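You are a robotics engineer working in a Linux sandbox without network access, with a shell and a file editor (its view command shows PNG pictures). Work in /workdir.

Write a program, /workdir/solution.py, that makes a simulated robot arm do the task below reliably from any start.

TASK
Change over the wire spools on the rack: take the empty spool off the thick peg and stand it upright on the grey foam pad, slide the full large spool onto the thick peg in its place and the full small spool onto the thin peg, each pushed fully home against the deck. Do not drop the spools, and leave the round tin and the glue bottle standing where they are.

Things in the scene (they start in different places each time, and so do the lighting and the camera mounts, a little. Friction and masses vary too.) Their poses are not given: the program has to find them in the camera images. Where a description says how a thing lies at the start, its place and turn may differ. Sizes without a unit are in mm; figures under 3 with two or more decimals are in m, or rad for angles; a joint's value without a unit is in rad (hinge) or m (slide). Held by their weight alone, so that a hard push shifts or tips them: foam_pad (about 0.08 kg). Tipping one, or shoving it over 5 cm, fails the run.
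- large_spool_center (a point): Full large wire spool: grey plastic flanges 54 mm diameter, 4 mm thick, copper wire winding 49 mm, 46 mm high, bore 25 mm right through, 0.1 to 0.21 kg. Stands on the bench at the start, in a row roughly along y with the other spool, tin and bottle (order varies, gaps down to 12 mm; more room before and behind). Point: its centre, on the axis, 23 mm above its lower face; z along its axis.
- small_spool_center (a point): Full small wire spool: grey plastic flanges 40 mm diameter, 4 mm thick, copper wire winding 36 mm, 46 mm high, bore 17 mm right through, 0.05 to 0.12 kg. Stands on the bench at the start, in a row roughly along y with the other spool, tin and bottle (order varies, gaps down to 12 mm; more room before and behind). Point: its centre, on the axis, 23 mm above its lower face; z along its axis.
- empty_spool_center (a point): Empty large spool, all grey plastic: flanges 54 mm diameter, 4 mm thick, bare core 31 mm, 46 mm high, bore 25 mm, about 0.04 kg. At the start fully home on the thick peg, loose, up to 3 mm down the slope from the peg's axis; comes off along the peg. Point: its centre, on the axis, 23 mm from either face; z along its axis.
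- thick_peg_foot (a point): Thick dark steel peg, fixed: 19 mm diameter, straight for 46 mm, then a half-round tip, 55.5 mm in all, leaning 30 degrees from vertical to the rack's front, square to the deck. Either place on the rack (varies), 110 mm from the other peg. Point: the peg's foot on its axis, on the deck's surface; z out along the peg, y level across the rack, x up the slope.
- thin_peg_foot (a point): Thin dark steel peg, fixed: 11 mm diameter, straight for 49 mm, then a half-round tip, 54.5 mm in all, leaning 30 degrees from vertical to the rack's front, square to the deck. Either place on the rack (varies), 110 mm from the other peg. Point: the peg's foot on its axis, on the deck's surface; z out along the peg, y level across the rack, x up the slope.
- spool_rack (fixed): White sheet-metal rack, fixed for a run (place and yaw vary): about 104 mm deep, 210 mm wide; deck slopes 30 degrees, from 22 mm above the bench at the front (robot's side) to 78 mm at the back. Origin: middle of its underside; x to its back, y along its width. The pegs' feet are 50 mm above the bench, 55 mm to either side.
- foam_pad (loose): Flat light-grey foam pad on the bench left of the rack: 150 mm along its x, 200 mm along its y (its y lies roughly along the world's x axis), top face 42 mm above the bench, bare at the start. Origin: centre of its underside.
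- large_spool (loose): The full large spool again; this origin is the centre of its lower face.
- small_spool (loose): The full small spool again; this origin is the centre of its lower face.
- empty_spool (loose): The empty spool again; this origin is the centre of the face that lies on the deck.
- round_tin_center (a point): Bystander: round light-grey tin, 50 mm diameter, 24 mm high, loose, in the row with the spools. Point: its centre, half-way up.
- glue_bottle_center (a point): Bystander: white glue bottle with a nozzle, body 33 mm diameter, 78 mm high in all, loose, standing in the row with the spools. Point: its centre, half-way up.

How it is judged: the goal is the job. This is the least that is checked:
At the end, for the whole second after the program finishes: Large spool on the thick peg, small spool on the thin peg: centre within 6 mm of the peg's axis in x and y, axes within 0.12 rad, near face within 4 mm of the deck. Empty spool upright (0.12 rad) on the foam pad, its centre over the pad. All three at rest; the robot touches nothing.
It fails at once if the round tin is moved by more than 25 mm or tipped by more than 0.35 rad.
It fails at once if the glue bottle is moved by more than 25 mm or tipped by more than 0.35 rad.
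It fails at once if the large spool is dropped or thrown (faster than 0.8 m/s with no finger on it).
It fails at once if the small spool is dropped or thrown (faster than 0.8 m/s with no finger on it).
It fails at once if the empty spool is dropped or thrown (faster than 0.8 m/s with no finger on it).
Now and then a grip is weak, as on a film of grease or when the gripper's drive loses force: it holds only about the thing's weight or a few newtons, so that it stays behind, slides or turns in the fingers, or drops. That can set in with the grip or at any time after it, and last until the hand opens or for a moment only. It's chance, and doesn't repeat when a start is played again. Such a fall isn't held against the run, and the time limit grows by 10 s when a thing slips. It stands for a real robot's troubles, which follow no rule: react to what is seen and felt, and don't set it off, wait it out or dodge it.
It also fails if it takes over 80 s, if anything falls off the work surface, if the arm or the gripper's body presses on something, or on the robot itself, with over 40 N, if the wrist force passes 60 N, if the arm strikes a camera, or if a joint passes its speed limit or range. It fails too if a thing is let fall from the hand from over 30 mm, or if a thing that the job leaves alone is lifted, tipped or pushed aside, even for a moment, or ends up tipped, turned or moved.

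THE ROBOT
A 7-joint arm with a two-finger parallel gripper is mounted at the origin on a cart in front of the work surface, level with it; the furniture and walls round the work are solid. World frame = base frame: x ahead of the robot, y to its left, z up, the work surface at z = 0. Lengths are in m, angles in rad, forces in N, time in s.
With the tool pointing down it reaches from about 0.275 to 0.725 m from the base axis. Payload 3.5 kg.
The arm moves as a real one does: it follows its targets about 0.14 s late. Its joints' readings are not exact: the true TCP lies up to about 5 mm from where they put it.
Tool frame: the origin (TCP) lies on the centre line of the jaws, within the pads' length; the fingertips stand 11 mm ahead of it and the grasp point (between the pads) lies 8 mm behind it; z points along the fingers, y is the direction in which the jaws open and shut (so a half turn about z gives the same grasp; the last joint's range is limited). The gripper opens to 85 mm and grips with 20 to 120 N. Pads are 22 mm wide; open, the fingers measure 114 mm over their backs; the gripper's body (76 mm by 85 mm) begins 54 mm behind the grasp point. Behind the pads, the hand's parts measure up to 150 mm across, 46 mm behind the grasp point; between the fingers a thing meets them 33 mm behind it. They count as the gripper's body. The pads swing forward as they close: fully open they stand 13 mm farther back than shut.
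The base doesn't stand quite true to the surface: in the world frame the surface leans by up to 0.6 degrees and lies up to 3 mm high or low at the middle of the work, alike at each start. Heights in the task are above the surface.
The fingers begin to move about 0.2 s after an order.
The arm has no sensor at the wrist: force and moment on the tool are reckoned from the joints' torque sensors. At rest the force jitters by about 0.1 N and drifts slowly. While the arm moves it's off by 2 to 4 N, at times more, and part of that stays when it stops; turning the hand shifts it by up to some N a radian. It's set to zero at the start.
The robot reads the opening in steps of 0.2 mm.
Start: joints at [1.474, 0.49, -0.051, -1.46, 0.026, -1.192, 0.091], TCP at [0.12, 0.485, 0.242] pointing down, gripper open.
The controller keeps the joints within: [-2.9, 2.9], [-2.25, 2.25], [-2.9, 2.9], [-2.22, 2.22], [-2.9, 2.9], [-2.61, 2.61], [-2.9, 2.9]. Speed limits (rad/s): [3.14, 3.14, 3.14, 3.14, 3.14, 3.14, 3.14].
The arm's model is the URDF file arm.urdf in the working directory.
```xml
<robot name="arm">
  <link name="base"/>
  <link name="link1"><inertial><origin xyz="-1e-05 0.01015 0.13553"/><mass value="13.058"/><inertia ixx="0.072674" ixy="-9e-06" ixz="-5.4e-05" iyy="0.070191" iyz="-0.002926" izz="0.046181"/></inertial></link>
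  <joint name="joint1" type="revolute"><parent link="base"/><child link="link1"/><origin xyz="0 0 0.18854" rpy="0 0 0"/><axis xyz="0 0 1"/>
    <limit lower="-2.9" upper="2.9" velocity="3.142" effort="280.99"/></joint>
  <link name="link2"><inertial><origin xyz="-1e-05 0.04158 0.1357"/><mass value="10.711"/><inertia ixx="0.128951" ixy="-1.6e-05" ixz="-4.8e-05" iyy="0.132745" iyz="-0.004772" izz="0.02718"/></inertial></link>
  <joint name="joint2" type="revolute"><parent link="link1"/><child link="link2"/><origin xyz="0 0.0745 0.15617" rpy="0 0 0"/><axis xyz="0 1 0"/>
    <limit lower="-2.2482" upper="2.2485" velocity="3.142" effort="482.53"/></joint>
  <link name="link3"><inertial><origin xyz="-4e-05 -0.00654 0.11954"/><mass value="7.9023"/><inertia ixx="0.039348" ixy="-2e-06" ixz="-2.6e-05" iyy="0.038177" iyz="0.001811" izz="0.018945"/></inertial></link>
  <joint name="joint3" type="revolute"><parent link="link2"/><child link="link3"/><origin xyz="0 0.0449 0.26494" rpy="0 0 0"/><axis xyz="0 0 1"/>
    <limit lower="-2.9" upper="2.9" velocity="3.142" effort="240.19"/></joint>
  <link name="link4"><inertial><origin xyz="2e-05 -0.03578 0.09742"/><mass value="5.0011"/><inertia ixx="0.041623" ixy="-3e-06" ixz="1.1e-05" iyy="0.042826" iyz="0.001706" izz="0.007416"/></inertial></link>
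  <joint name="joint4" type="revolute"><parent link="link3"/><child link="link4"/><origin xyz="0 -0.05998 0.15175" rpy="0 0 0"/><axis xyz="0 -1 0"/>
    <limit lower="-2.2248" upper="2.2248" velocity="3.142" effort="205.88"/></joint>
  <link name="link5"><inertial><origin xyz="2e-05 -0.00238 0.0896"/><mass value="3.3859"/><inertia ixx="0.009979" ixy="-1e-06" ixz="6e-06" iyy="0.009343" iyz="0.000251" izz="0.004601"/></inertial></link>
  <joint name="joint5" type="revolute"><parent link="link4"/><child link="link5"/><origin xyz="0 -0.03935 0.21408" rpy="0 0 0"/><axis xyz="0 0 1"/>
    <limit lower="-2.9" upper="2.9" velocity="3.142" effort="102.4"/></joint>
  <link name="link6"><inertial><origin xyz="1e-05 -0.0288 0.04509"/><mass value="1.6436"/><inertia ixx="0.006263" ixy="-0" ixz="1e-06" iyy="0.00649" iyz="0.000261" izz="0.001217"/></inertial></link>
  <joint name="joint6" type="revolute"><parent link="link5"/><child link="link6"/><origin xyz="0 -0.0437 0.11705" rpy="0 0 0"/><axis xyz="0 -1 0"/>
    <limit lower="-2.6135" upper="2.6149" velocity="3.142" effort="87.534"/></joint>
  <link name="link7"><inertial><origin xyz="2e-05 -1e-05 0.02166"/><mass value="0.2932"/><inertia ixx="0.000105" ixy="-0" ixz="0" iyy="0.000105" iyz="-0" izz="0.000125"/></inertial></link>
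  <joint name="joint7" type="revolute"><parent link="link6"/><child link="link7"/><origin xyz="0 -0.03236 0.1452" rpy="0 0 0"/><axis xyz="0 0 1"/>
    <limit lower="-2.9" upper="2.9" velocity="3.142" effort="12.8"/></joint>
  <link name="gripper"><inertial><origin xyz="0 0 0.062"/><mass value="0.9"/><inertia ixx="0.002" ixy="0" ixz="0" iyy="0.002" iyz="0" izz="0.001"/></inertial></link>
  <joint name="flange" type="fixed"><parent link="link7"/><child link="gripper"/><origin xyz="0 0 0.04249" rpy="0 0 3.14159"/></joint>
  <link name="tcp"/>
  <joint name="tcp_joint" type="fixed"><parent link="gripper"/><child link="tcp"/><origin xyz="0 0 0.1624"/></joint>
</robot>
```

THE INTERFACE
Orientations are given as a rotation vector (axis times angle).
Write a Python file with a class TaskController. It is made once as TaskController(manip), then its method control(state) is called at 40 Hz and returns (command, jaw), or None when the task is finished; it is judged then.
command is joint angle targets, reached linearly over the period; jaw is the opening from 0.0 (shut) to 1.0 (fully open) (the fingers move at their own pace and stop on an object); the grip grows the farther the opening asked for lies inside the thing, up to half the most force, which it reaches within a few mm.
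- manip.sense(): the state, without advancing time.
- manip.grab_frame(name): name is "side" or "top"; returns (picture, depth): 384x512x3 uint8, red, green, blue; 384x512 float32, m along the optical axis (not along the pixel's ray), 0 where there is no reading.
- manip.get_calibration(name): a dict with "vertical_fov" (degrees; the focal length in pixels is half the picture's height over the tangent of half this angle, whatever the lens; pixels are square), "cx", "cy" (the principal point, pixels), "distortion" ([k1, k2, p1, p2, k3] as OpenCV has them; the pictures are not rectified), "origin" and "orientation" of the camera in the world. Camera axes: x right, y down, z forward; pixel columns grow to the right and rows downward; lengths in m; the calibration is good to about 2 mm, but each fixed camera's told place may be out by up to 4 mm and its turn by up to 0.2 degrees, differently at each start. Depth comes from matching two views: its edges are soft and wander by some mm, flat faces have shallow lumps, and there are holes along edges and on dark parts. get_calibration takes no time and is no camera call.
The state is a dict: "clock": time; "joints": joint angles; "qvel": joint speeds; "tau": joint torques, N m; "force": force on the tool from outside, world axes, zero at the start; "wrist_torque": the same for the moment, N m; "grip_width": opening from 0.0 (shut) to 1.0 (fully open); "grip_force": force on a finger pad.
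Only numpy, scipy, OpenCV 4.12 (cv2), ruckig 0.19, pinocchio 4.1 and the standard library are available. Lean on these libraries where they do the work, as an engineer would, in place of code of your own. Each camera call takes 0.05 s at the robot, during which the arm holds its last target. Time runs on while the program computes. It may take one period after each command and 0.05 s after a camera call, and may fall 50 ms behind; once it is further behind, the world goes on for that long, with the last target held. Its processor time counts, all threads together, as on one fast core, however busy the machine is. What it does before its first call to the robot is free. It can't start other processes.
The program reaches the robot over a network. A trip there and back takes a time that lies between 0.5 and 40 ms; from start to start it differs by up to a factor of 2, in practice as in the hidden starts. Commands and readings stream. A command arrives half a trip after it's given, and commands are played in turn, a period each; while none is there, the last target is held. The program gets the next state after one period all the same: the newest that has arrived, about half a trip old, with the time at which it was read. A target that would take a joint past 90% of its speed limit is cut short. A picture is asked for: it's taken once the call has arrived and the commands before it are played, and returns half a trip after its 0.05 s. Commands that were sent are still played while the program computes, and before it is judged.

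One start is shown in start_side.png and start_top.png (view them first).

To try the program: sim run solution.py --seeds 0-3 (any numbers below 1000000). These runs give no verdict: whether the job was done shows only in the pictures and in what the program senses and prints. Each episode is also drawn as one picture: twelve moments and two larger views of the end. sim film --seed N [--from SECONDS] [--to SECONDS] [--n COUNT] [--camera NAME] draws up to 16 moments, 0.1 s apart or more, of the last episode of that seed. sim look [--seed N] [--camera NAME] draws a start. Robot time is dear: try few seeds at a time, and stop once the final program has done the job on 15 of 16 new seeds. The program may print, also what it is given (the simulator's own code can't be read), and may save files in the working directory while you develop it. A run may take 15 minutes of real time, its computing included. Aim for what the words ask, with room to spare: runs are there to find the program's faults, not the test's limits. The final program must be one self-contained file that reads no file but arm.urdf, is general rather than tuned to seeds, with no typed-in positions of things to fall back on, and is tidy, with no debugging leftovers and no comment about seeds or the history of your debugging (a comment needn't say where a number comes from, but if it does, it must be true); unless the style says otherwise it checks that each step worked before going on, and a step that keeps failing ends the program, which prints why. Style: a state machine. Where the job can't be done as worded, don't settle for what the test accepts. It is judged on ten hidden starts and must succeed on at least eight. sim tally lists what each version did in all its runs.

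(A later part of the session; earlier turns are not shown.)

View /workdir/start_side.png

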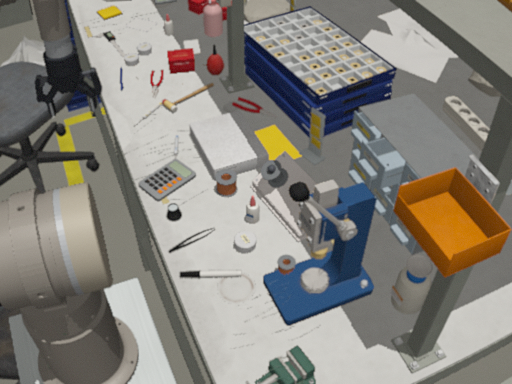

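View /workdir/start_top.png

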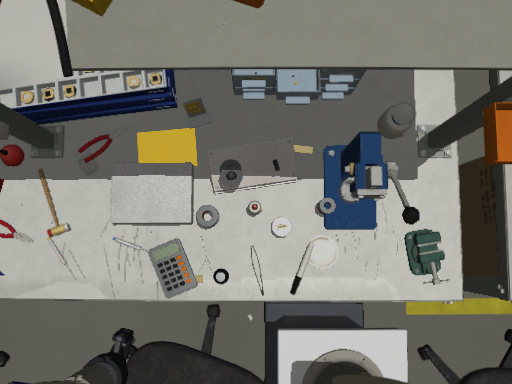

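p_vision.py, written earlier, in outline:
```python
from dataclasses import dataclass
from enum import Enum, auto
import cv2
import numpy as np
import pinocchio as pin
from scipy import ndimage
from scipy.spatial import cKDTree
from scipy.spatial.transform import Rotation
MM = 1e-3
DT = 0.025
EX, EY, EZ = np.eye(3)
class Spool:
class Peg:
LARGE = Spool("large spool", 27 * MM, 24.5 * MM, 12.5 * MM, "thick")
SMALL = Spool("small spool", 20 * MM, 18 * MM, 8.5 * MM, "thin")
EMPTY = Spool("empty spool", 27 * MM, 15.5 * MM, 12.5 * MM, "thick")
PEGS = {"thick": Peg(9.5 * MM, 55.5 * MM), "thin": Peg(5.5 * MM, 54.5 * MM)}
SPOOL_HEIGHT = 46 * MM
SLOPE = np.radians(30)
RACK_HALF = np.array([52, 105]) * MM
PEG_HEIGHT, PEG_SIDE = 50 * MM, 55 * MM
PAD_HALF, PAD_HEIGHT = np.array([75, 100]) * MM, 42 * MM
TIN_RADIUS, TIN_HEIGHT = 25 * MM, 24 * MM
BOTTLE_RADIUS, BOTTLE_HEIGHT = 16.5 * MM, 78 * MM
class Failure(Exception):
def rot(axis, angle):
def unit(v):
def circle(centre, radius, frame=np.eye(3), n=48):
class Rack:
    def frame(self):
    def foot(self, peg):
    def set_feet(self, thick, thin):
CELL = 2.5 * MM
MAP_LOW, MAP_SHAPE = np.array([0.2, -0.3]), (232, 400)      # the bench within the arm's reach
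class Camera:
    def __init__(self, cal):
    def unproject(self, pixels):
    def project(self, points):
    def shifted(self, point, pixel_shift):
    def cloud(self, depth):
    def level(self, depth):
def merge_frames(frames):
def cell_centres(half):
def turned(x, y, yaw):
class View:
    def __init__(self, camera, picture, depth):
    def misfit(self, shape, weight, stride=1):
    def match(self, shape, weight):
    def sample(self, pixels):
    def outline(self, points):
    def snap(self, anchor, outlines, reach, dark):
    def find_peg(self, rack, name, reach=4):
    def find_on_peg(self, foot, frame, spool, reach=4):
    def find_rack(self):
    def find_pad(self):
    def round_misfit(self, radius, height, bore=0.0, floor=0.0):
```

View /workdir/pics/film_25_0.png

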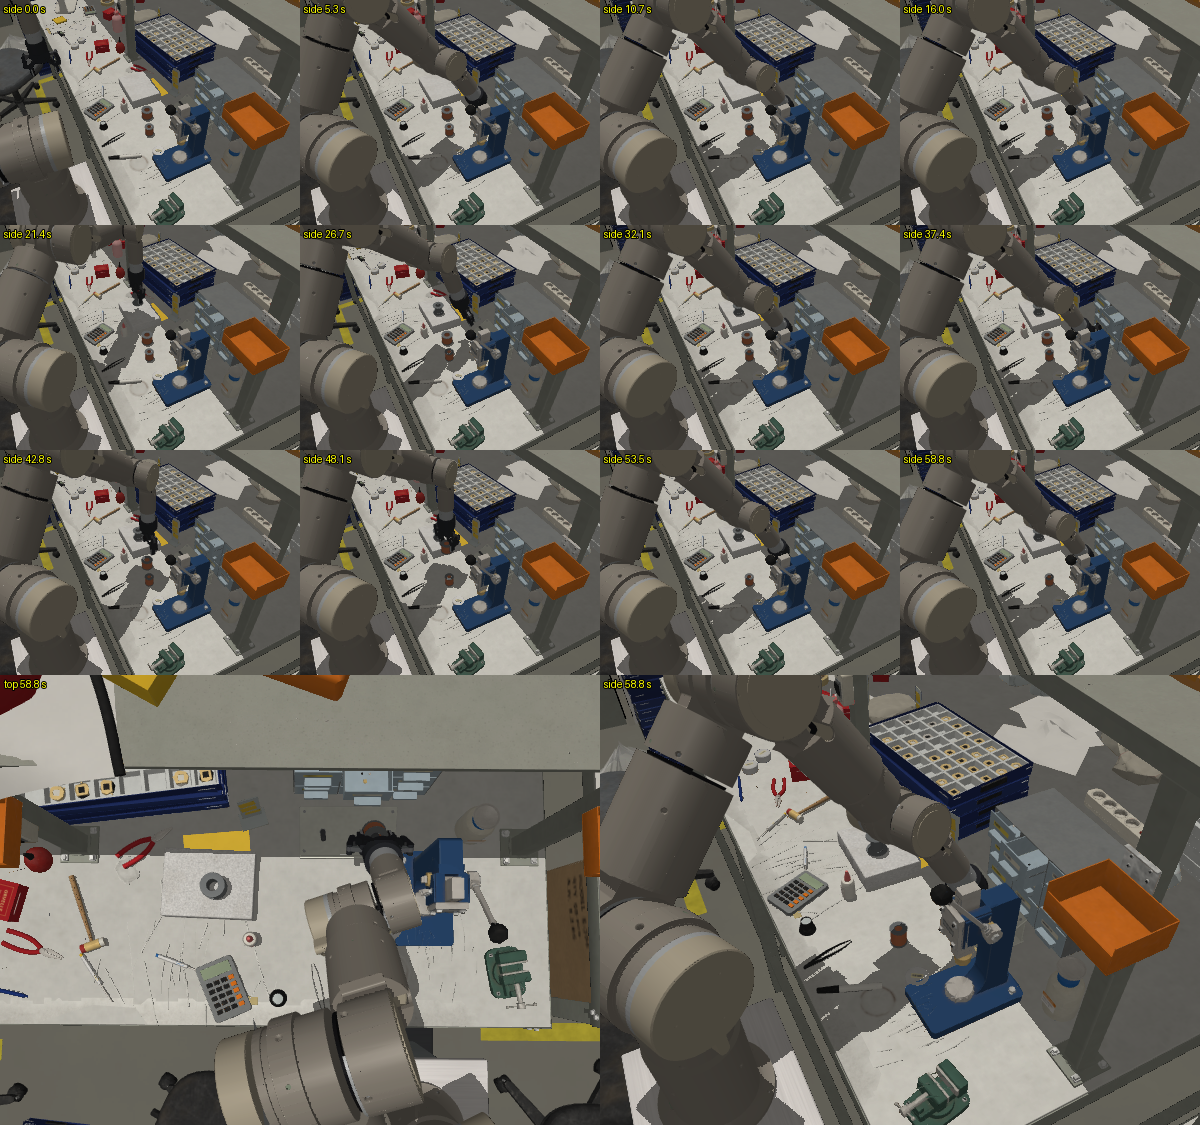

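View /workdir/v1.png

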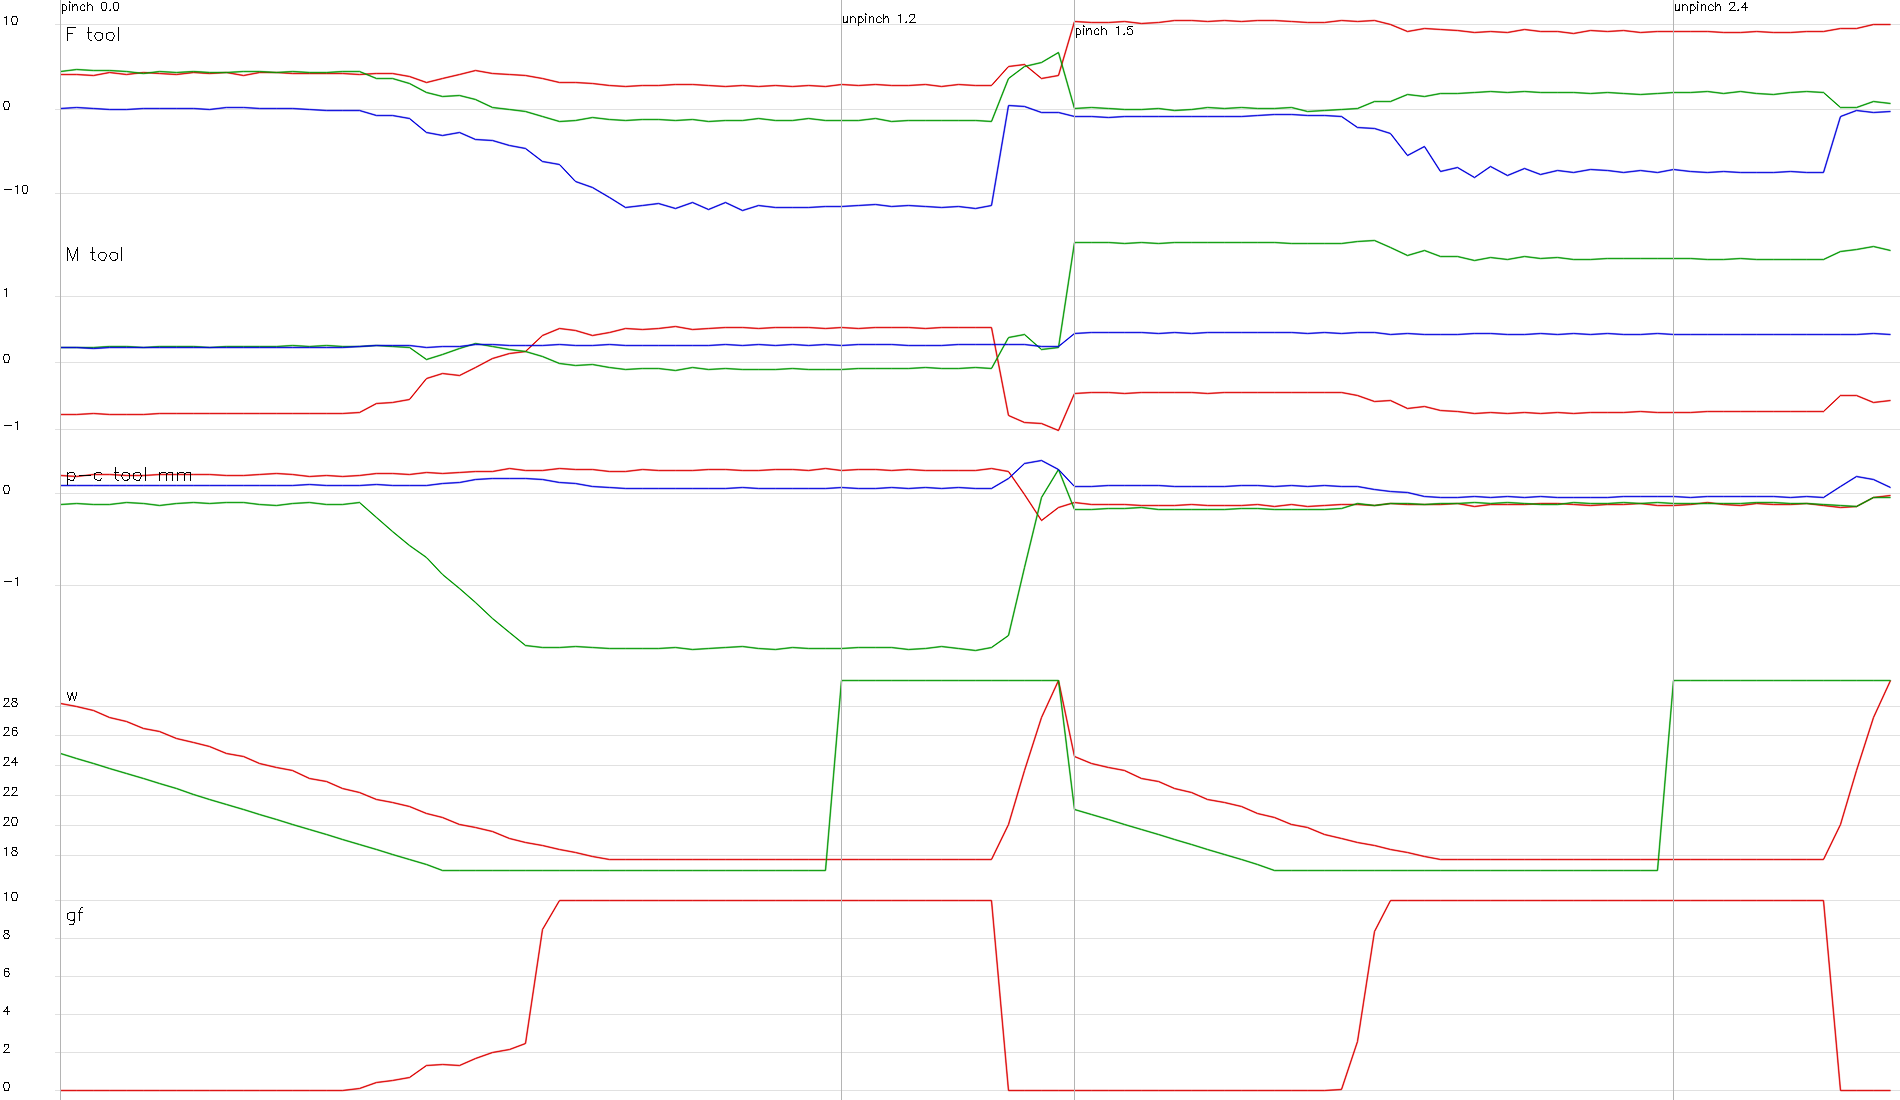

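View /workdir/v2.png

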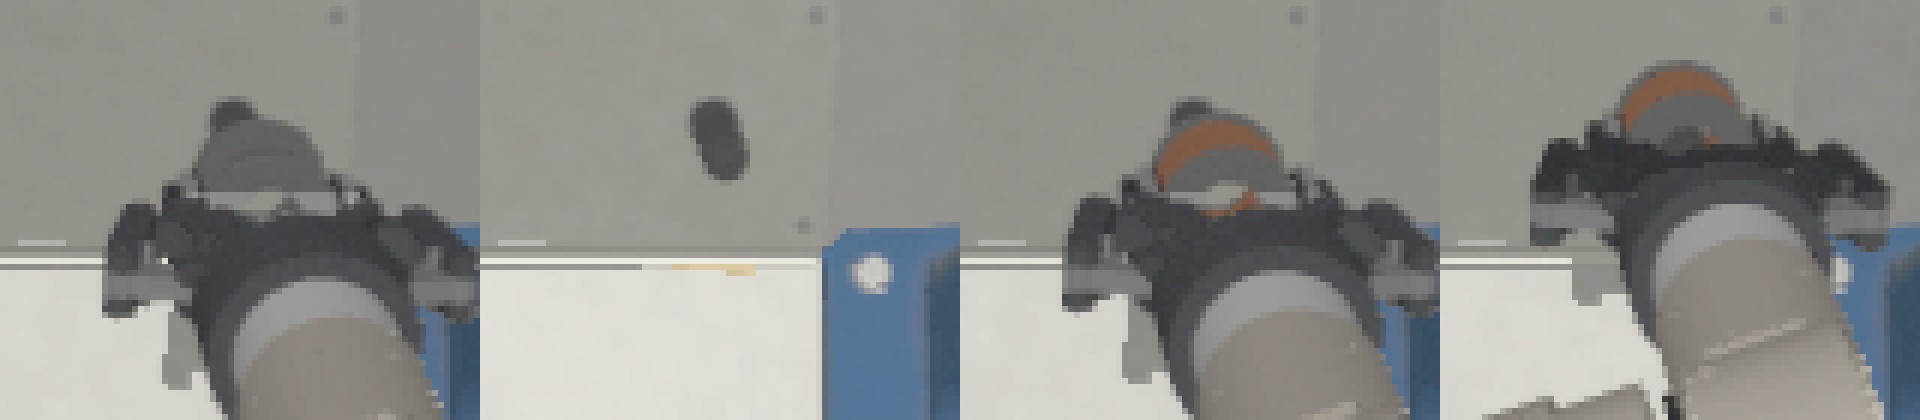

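```bash
cd /workdir; cat > t7.py <<'E'
from p_vision import *
import pickle
np.set_printoptions(precision=2,suppress=True,linewidth=200)
log,pics,_=pickle.load(open('log_e1.pkl','rb'))
for l in [l for l in log if l['tag']=='ins'][-32:-8]:
    z=l['R'][:,2];print(round(l['clock'],3),round(l['c']@z*1e3,2),round(l['p']@z*1e3,2),(l['force']@z).round(1))
for k in range(24):
    d=pickle.load(open(f'data/d{k}.pkl','rb'))
    c=Camera(d['top_cal']);pic,dep=merge_frames(d['top']);c.level(dep);v=View(c,pic,dep)
    if k==0:
        P=v.points
        for x in np.arange(.38,.62,.02):
            print(round(x,2),[P[(abs(P[:,0]-x)<.01)&(P[:,2]>z)&(P[:,2]<z+.05)&(P[:,1]<.06),1].max(initial=-1).round(3).item() for z in (.012,.06,.1,.15,.2,.25,.3,.35)])
    for sp in (LARGE,SMALL):
        m=v.round_misfit(sp.radius,.046,sp.bore)
        cells=np.argwhere((m==ndimage.minimum_filter(m,9))&(m<.018));cells=sorted(cells,key=lambda c:m[tuple(c)])[:5];s=''
        for ce in cells:
            xy=MAP_LOW+CELL*ce;top=np.r_[xy,.046]
            top,st=v.snap(top,[circle(top,sp.radius),circle(top,sp.bore)],4,False)
            ring=v.sample(c.project(circle(top,(sp.radius+sp.bore)/2)));inner=v.sample(c.project(circle(top,sp.bore-.002)))
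            out=v.sample(c.project(circle(top,sp.radius+.008))).mean(1)
            cop=np.percentile(inner[:,0]-inner[:,1],85)-np.median(ring[:,0]-ring[:,1])
            if st>.1: s+=f" [{m[tuple(ce)]*1e3:4.1f} st{st:.2f} br{np.median(ring.mean(1))-np.percentile(out,75):.2f} sd{ring.mean(1).std():.2f} cu{cop:.2f}]"
        print(k,sp.name[0],s)
E
python3 t7.py
```

```text
56.383 252.77 250.09 1.5
56.408 253.14 250.46 1.1
56.433 253.52 250.85 1.0
56.458 253.88 251.21 0.7
56.483 254.25 251.58 0.5
56.508 254.63 251.96 0.5
56.533 255.01 252.34 0.4
56.558 255.42 252.74 -0.4
56.583 255.77 253.1 -0.6
56.608 256.13 253.47 -0.3
56.633 256.52 253.85 -0.5
56.658 256.88 254.21 -0.4
56.683 256.83 254.47 -22.1
56.708 256.82 254.44 -16.6
56.733 256.8 254.5 -31.7
56.758 256.75 254.49 -38.3
56.783 256.7 254.48 -44.5
56.808 256.66 254.46 -49.6
56.833 256.63 254.44 -51.8
56.858 256.6 254.43 -53.4
56.883 256.61 254.44 -53.6
56.908 256.6 254.43 -53.8
56.933 256.59 254.43 -53.6
56.958 256.6 254.42 -53.9
0.38 [-0.026, -0.147, -0.146, -0.124, -1.0, -1.0, -1.0, -1.0]
0.4 [0.048, -0.164, -0.164, -1.0, -1.0, -1.0, -0.055, -0.049]
0.42 [0.05, -0.178, -1.0, -1.0, -1.0, -1.0, -0.056, -0.052]
0.44 [0.05, -1.0, -1.0, -1.0, -1.0, -0.073, -1.0, -1.0]
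0.46 [0.051, -0.0, -1.0, 0.015, 0.02, 0.02, -0.011, -1.0]
0.48 [0.053, -0.003, -1.0, 0.018, 0.022, 0.021, -0.003, -1.0]
0.5 [0.05, 0.009, -1.0, 0.023, 0.026, 0.022, -0.004, -0.196]
0.52 [0.048, 0.015, -0.1, 0.026, 0.027, 0.021, -0.224, -0.197]
0.54 [0.046, 0.013, 0.013, 0.014, 0.013, 0.01, -1.0, -0.197]
0.56 [0.05, 0.008, 0.007, 0.008, 0.009, 0.008, -1.0, -0.197]
0.58 [0.055, 0.007, 0.007, 0.007, 0.007, 0.005, -1.0, -0.195]
0.6 [0.053, 0.001, -0.004, -0.039, -0.039, -0.212, -0.207, -0.198]
0 l  [ 5.5 st0.23 br-0.46 sd0.00 cu0.22] [16.1 st0.11 br-0.46 sd0.24 cu0.01]
0 s  [ 4.7 st0.21 br-0.47 sd0.00 cu0.17] [13.1 st0.10 br-0.13 sd0.29 cu0.02]
1 l  [ 8.0 st0.22 br-0.43 sd0.02 cu0.25]
1 s  [ 6.7 st0.21 br-0.41 sd0.02 cu0.20] [11.3 st0.12 br0.11 sd0.02 cu0.03] [12.9 st0.13 br-0.08 sd0.24 cu0.01] [13.6 st0.15 br-0.17 sd0.28 cu0.43]
2 l  [ 6.3 st0.23 br-0.43 sd0.01 cu0.31] [16.6 st0.14 br-0.34 sd0.76 cu0.01]
2 s  [ 4.9 st0.21 br-0.46 sd0.01 cu0.17] [10.8 st0.15 br0.16 sd0.06 cu0.03] [14.0 st0.52 br-1.70 sd0.28 cu-0.03]
3 l  [ 7.1 st0.22 br-0.21 sd0.01 cu0.17]
3 s  [ 7.2 st0.27 br-0.24 sd0.02 cu0.25] [10.4 st0.10 br0.23 sd0.08 cu0.04] [12.7 st0.55 br-1.72 sd0.29 cu-0.03] [13.0 st0.10 br-0.21 sd0.19 cu0.00]
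4 l  [ 5.9 st0.15 br-0.10 sd0.18 cu0.11]
4 s  [ 5.9 st0.18 br-0.38 sd0.01 cu0.17] [14.2 st0.15 br-0.60 sd0.01 cu0.22]
5 l  [ 6.6 st0.24 br-0.28 sd0.01 cu0.16] [16.2 st0.13 br-0.26 sd0.42 cu0.17]
5 s  [11.2 st0.14 br-1.53 sd0.80 cu0.01] [11.4 st0.39 br-0.21 sd0.01 cu0.28] [12.8 st0.10 br-0.00 sd0.29 cu0.03]
6 l  [ 7.0 st0.28 br-0.36 sd0.01 cu0.26]
6 s  [ 5.5 st0.25 br-0.36 sd0.01 cu0.20] [14.1 st0.17 br-0.27 sd0.37 cu-0.00]
7 l  [13.0 st0.37 br-0.29 sd0.08 cu0.30] [16.4 st0.13 br-0.06 sd0.20 cu0.07]
7 s  [ 6.0 st0.32 br-0.45 sd0.01 cu0.25] [12.4 st0.11 br-1.10 sd0.06 cu-0.01] [13.7 st0.13 br-1.70 sd0.84 cu0.01]
8 l  [10.1 st0.25 br-0.05 sd0.01 cu0.19]
8 s  [ 6.0 st0.21 br-0.39 sd0.02 cu0.20] [ 9.1 st0.10 br0.14 sd0.08 cu0.07] [ 9.8 st0.40 br-1.07 sd0.09 cu-0.03]
9 l  [ 5.4 st0.22 br-0.36 sd0.01 cu0.22] [16.6 st0.18 br-0.95 sd0.66 cu-0.00]
9 s  [ 5.9 st0.15 br-0.24 sd0.01 cu0.13] [13.5 st0.61 br-1.78 sd0.23 cu0.00]
10 l  [ 6.0 st0.18 br-0.22 sd0.02 cu0.12]
10 s  [ 6.4 st0.27 br-0.26 sd0.02 cu0.29] [13.6 st0.21 br-0.27 sd0.36 cu0.01] [13.8 st0.55 br-1.83 sd0.24 cu-0.04]
11 l  [10.2 st0.20 br-0.52 sd0.01 cu0.39]
11 s  [ 5.1 st0.29 br-0.52 sd0.01 cu0.13] [13.2 st0.45 br-1.52 sd0.20 cu-0.02] [14.2 st0.20 br-0.28 sd0.28 cu0.01]
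12 l  [12.5 st0.37 br-0.33 sd0.01 cu0.22] [14.8 st0.12 br-0.44 sd0.31 cu0.05] [15.3 st0.11 br-1.10 sd0.02 cu0.01] [16.7 st0.20 br-0.39 sd0.90 cu0.01]
12 s  [ 5.6 st0.30 br-0.45 sd0.01 cu0.31] [12.7 st0.11 br-1.10 sd0.03 cu-0.01]
13 l  [ 5.0 st0.18 br-0.33 sd0.02 cu0.11]
13 s  [ 9.8 st0.21 br-0.35 sd0.02 cu0.24] [14.4 st0.13 br-0.25 sd0.04 cu0.26]
14 l  [ 6.1 st0.21 br-0.43 sd0.03 cu0.09] [17.2 st0.11 br-0.45 sd0.24 cu0.03]
14 s  [ 6.2 st0.20 br-0.43 sd0.03 cu0.15] [ 9.0 st0.12 br-0.21 sd0.24 cu0.01]
15 l  [ 6.0 st0.15 br-0.22 sd0.01 cu0.09] [16.7 st0.12 br-1.07 sd0.55 cu-0.00]
15 s  [ 5.4 st0.17 br-0.22 sd0.01 cu0.02] [12.5 st0.11 br-0.21 sd0.17 cu-0.00]
16 l  [ 6.2 st0.22 br-0.44 sd0.22 cu0.25] [16.8 st0.13 br-0.37 sd0.19 cu0.23]
16 s  [ 7.1 st0.25 br-0.37 sd0.00 cu0.28] [11.7 st0.13 br-1.39 sd0.79 cu0.00]
17 l  [16.5 st0.31 br-0.38 sd0.01 cu0.23] [16.9 st0.19 br-0.59 sd0.82 cu0.00]
17 s  [ 6.3 st0.21 br-0.36 sd0.01 cu0.03] [ 9.5 st0.12 br0.19 sd0.08 cu0.04] [10.6 st0.13 br-1.36 sd0.75 cu-0.01]
18 l  [ 6.1 st0.20 br-0.38 sd0.01 cu0.12]
18 s  [ 5.7 st0.19 br-0.39 sd0.01 cu0.11] [14.1 st0.41 br-1.10 sd0.10 cu-0.03]
19 l  [ 6.5 st0.27 br-0.45 sd0.02 cu0.22]
19 s  [ 6.5 st0.21 br-0.40 sd0.02 cu0.07] [10.9 st0.40 br-1.06 sd0.09 cu-0.03]
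20 l  [11.0 st0.29 br-0.23 sd0.00 cu0.16]
20 s  [ 6.1 st0.15 br-0.40 sd0.01 cu0.04] [11.7 st0.10 br-1.00 sd0.02 cu-0.00] [12.6 st0.41 br-1.07 sd0.09 cu-0.03] [13.5 st0.14 br-0.15 sd0.21 cu-0.00]
21 l  [ 5.7 st0.19 br-0.56 sd0.01 cu0.22]
21 s  [ 7.3 st0.17 br-0.55 sd0.01 cu0.26] [13.8 st0.12 br-0.20 sd0.26 cu0.01]
22 l  [ 5.5 st0.20 br-0.34 sd0.01 cu0.12] [15.3 st0.16 br-0.03 sd0.06 cu0.01] [15.9 st0.13 br-0.34 sd0.23 cu0.02]
22 s  [ 7.5 st0.23 br-0.32 sd0.01 cu0.23] [10.9 st0.17 br0.11 sd0.02 cu0.04] [12.1 st0.12 br-1.11 sd0.02 cu0.00] [13.8 st0.57 br-1.78 sd0.37 cu-0.01]
23 l  [ 5.9 st0.15 br-0.43 sd0.01 cu0.37]
23 s  [ 7.1 st0.16 br-0.40 sd0.07 cu0.17]
```

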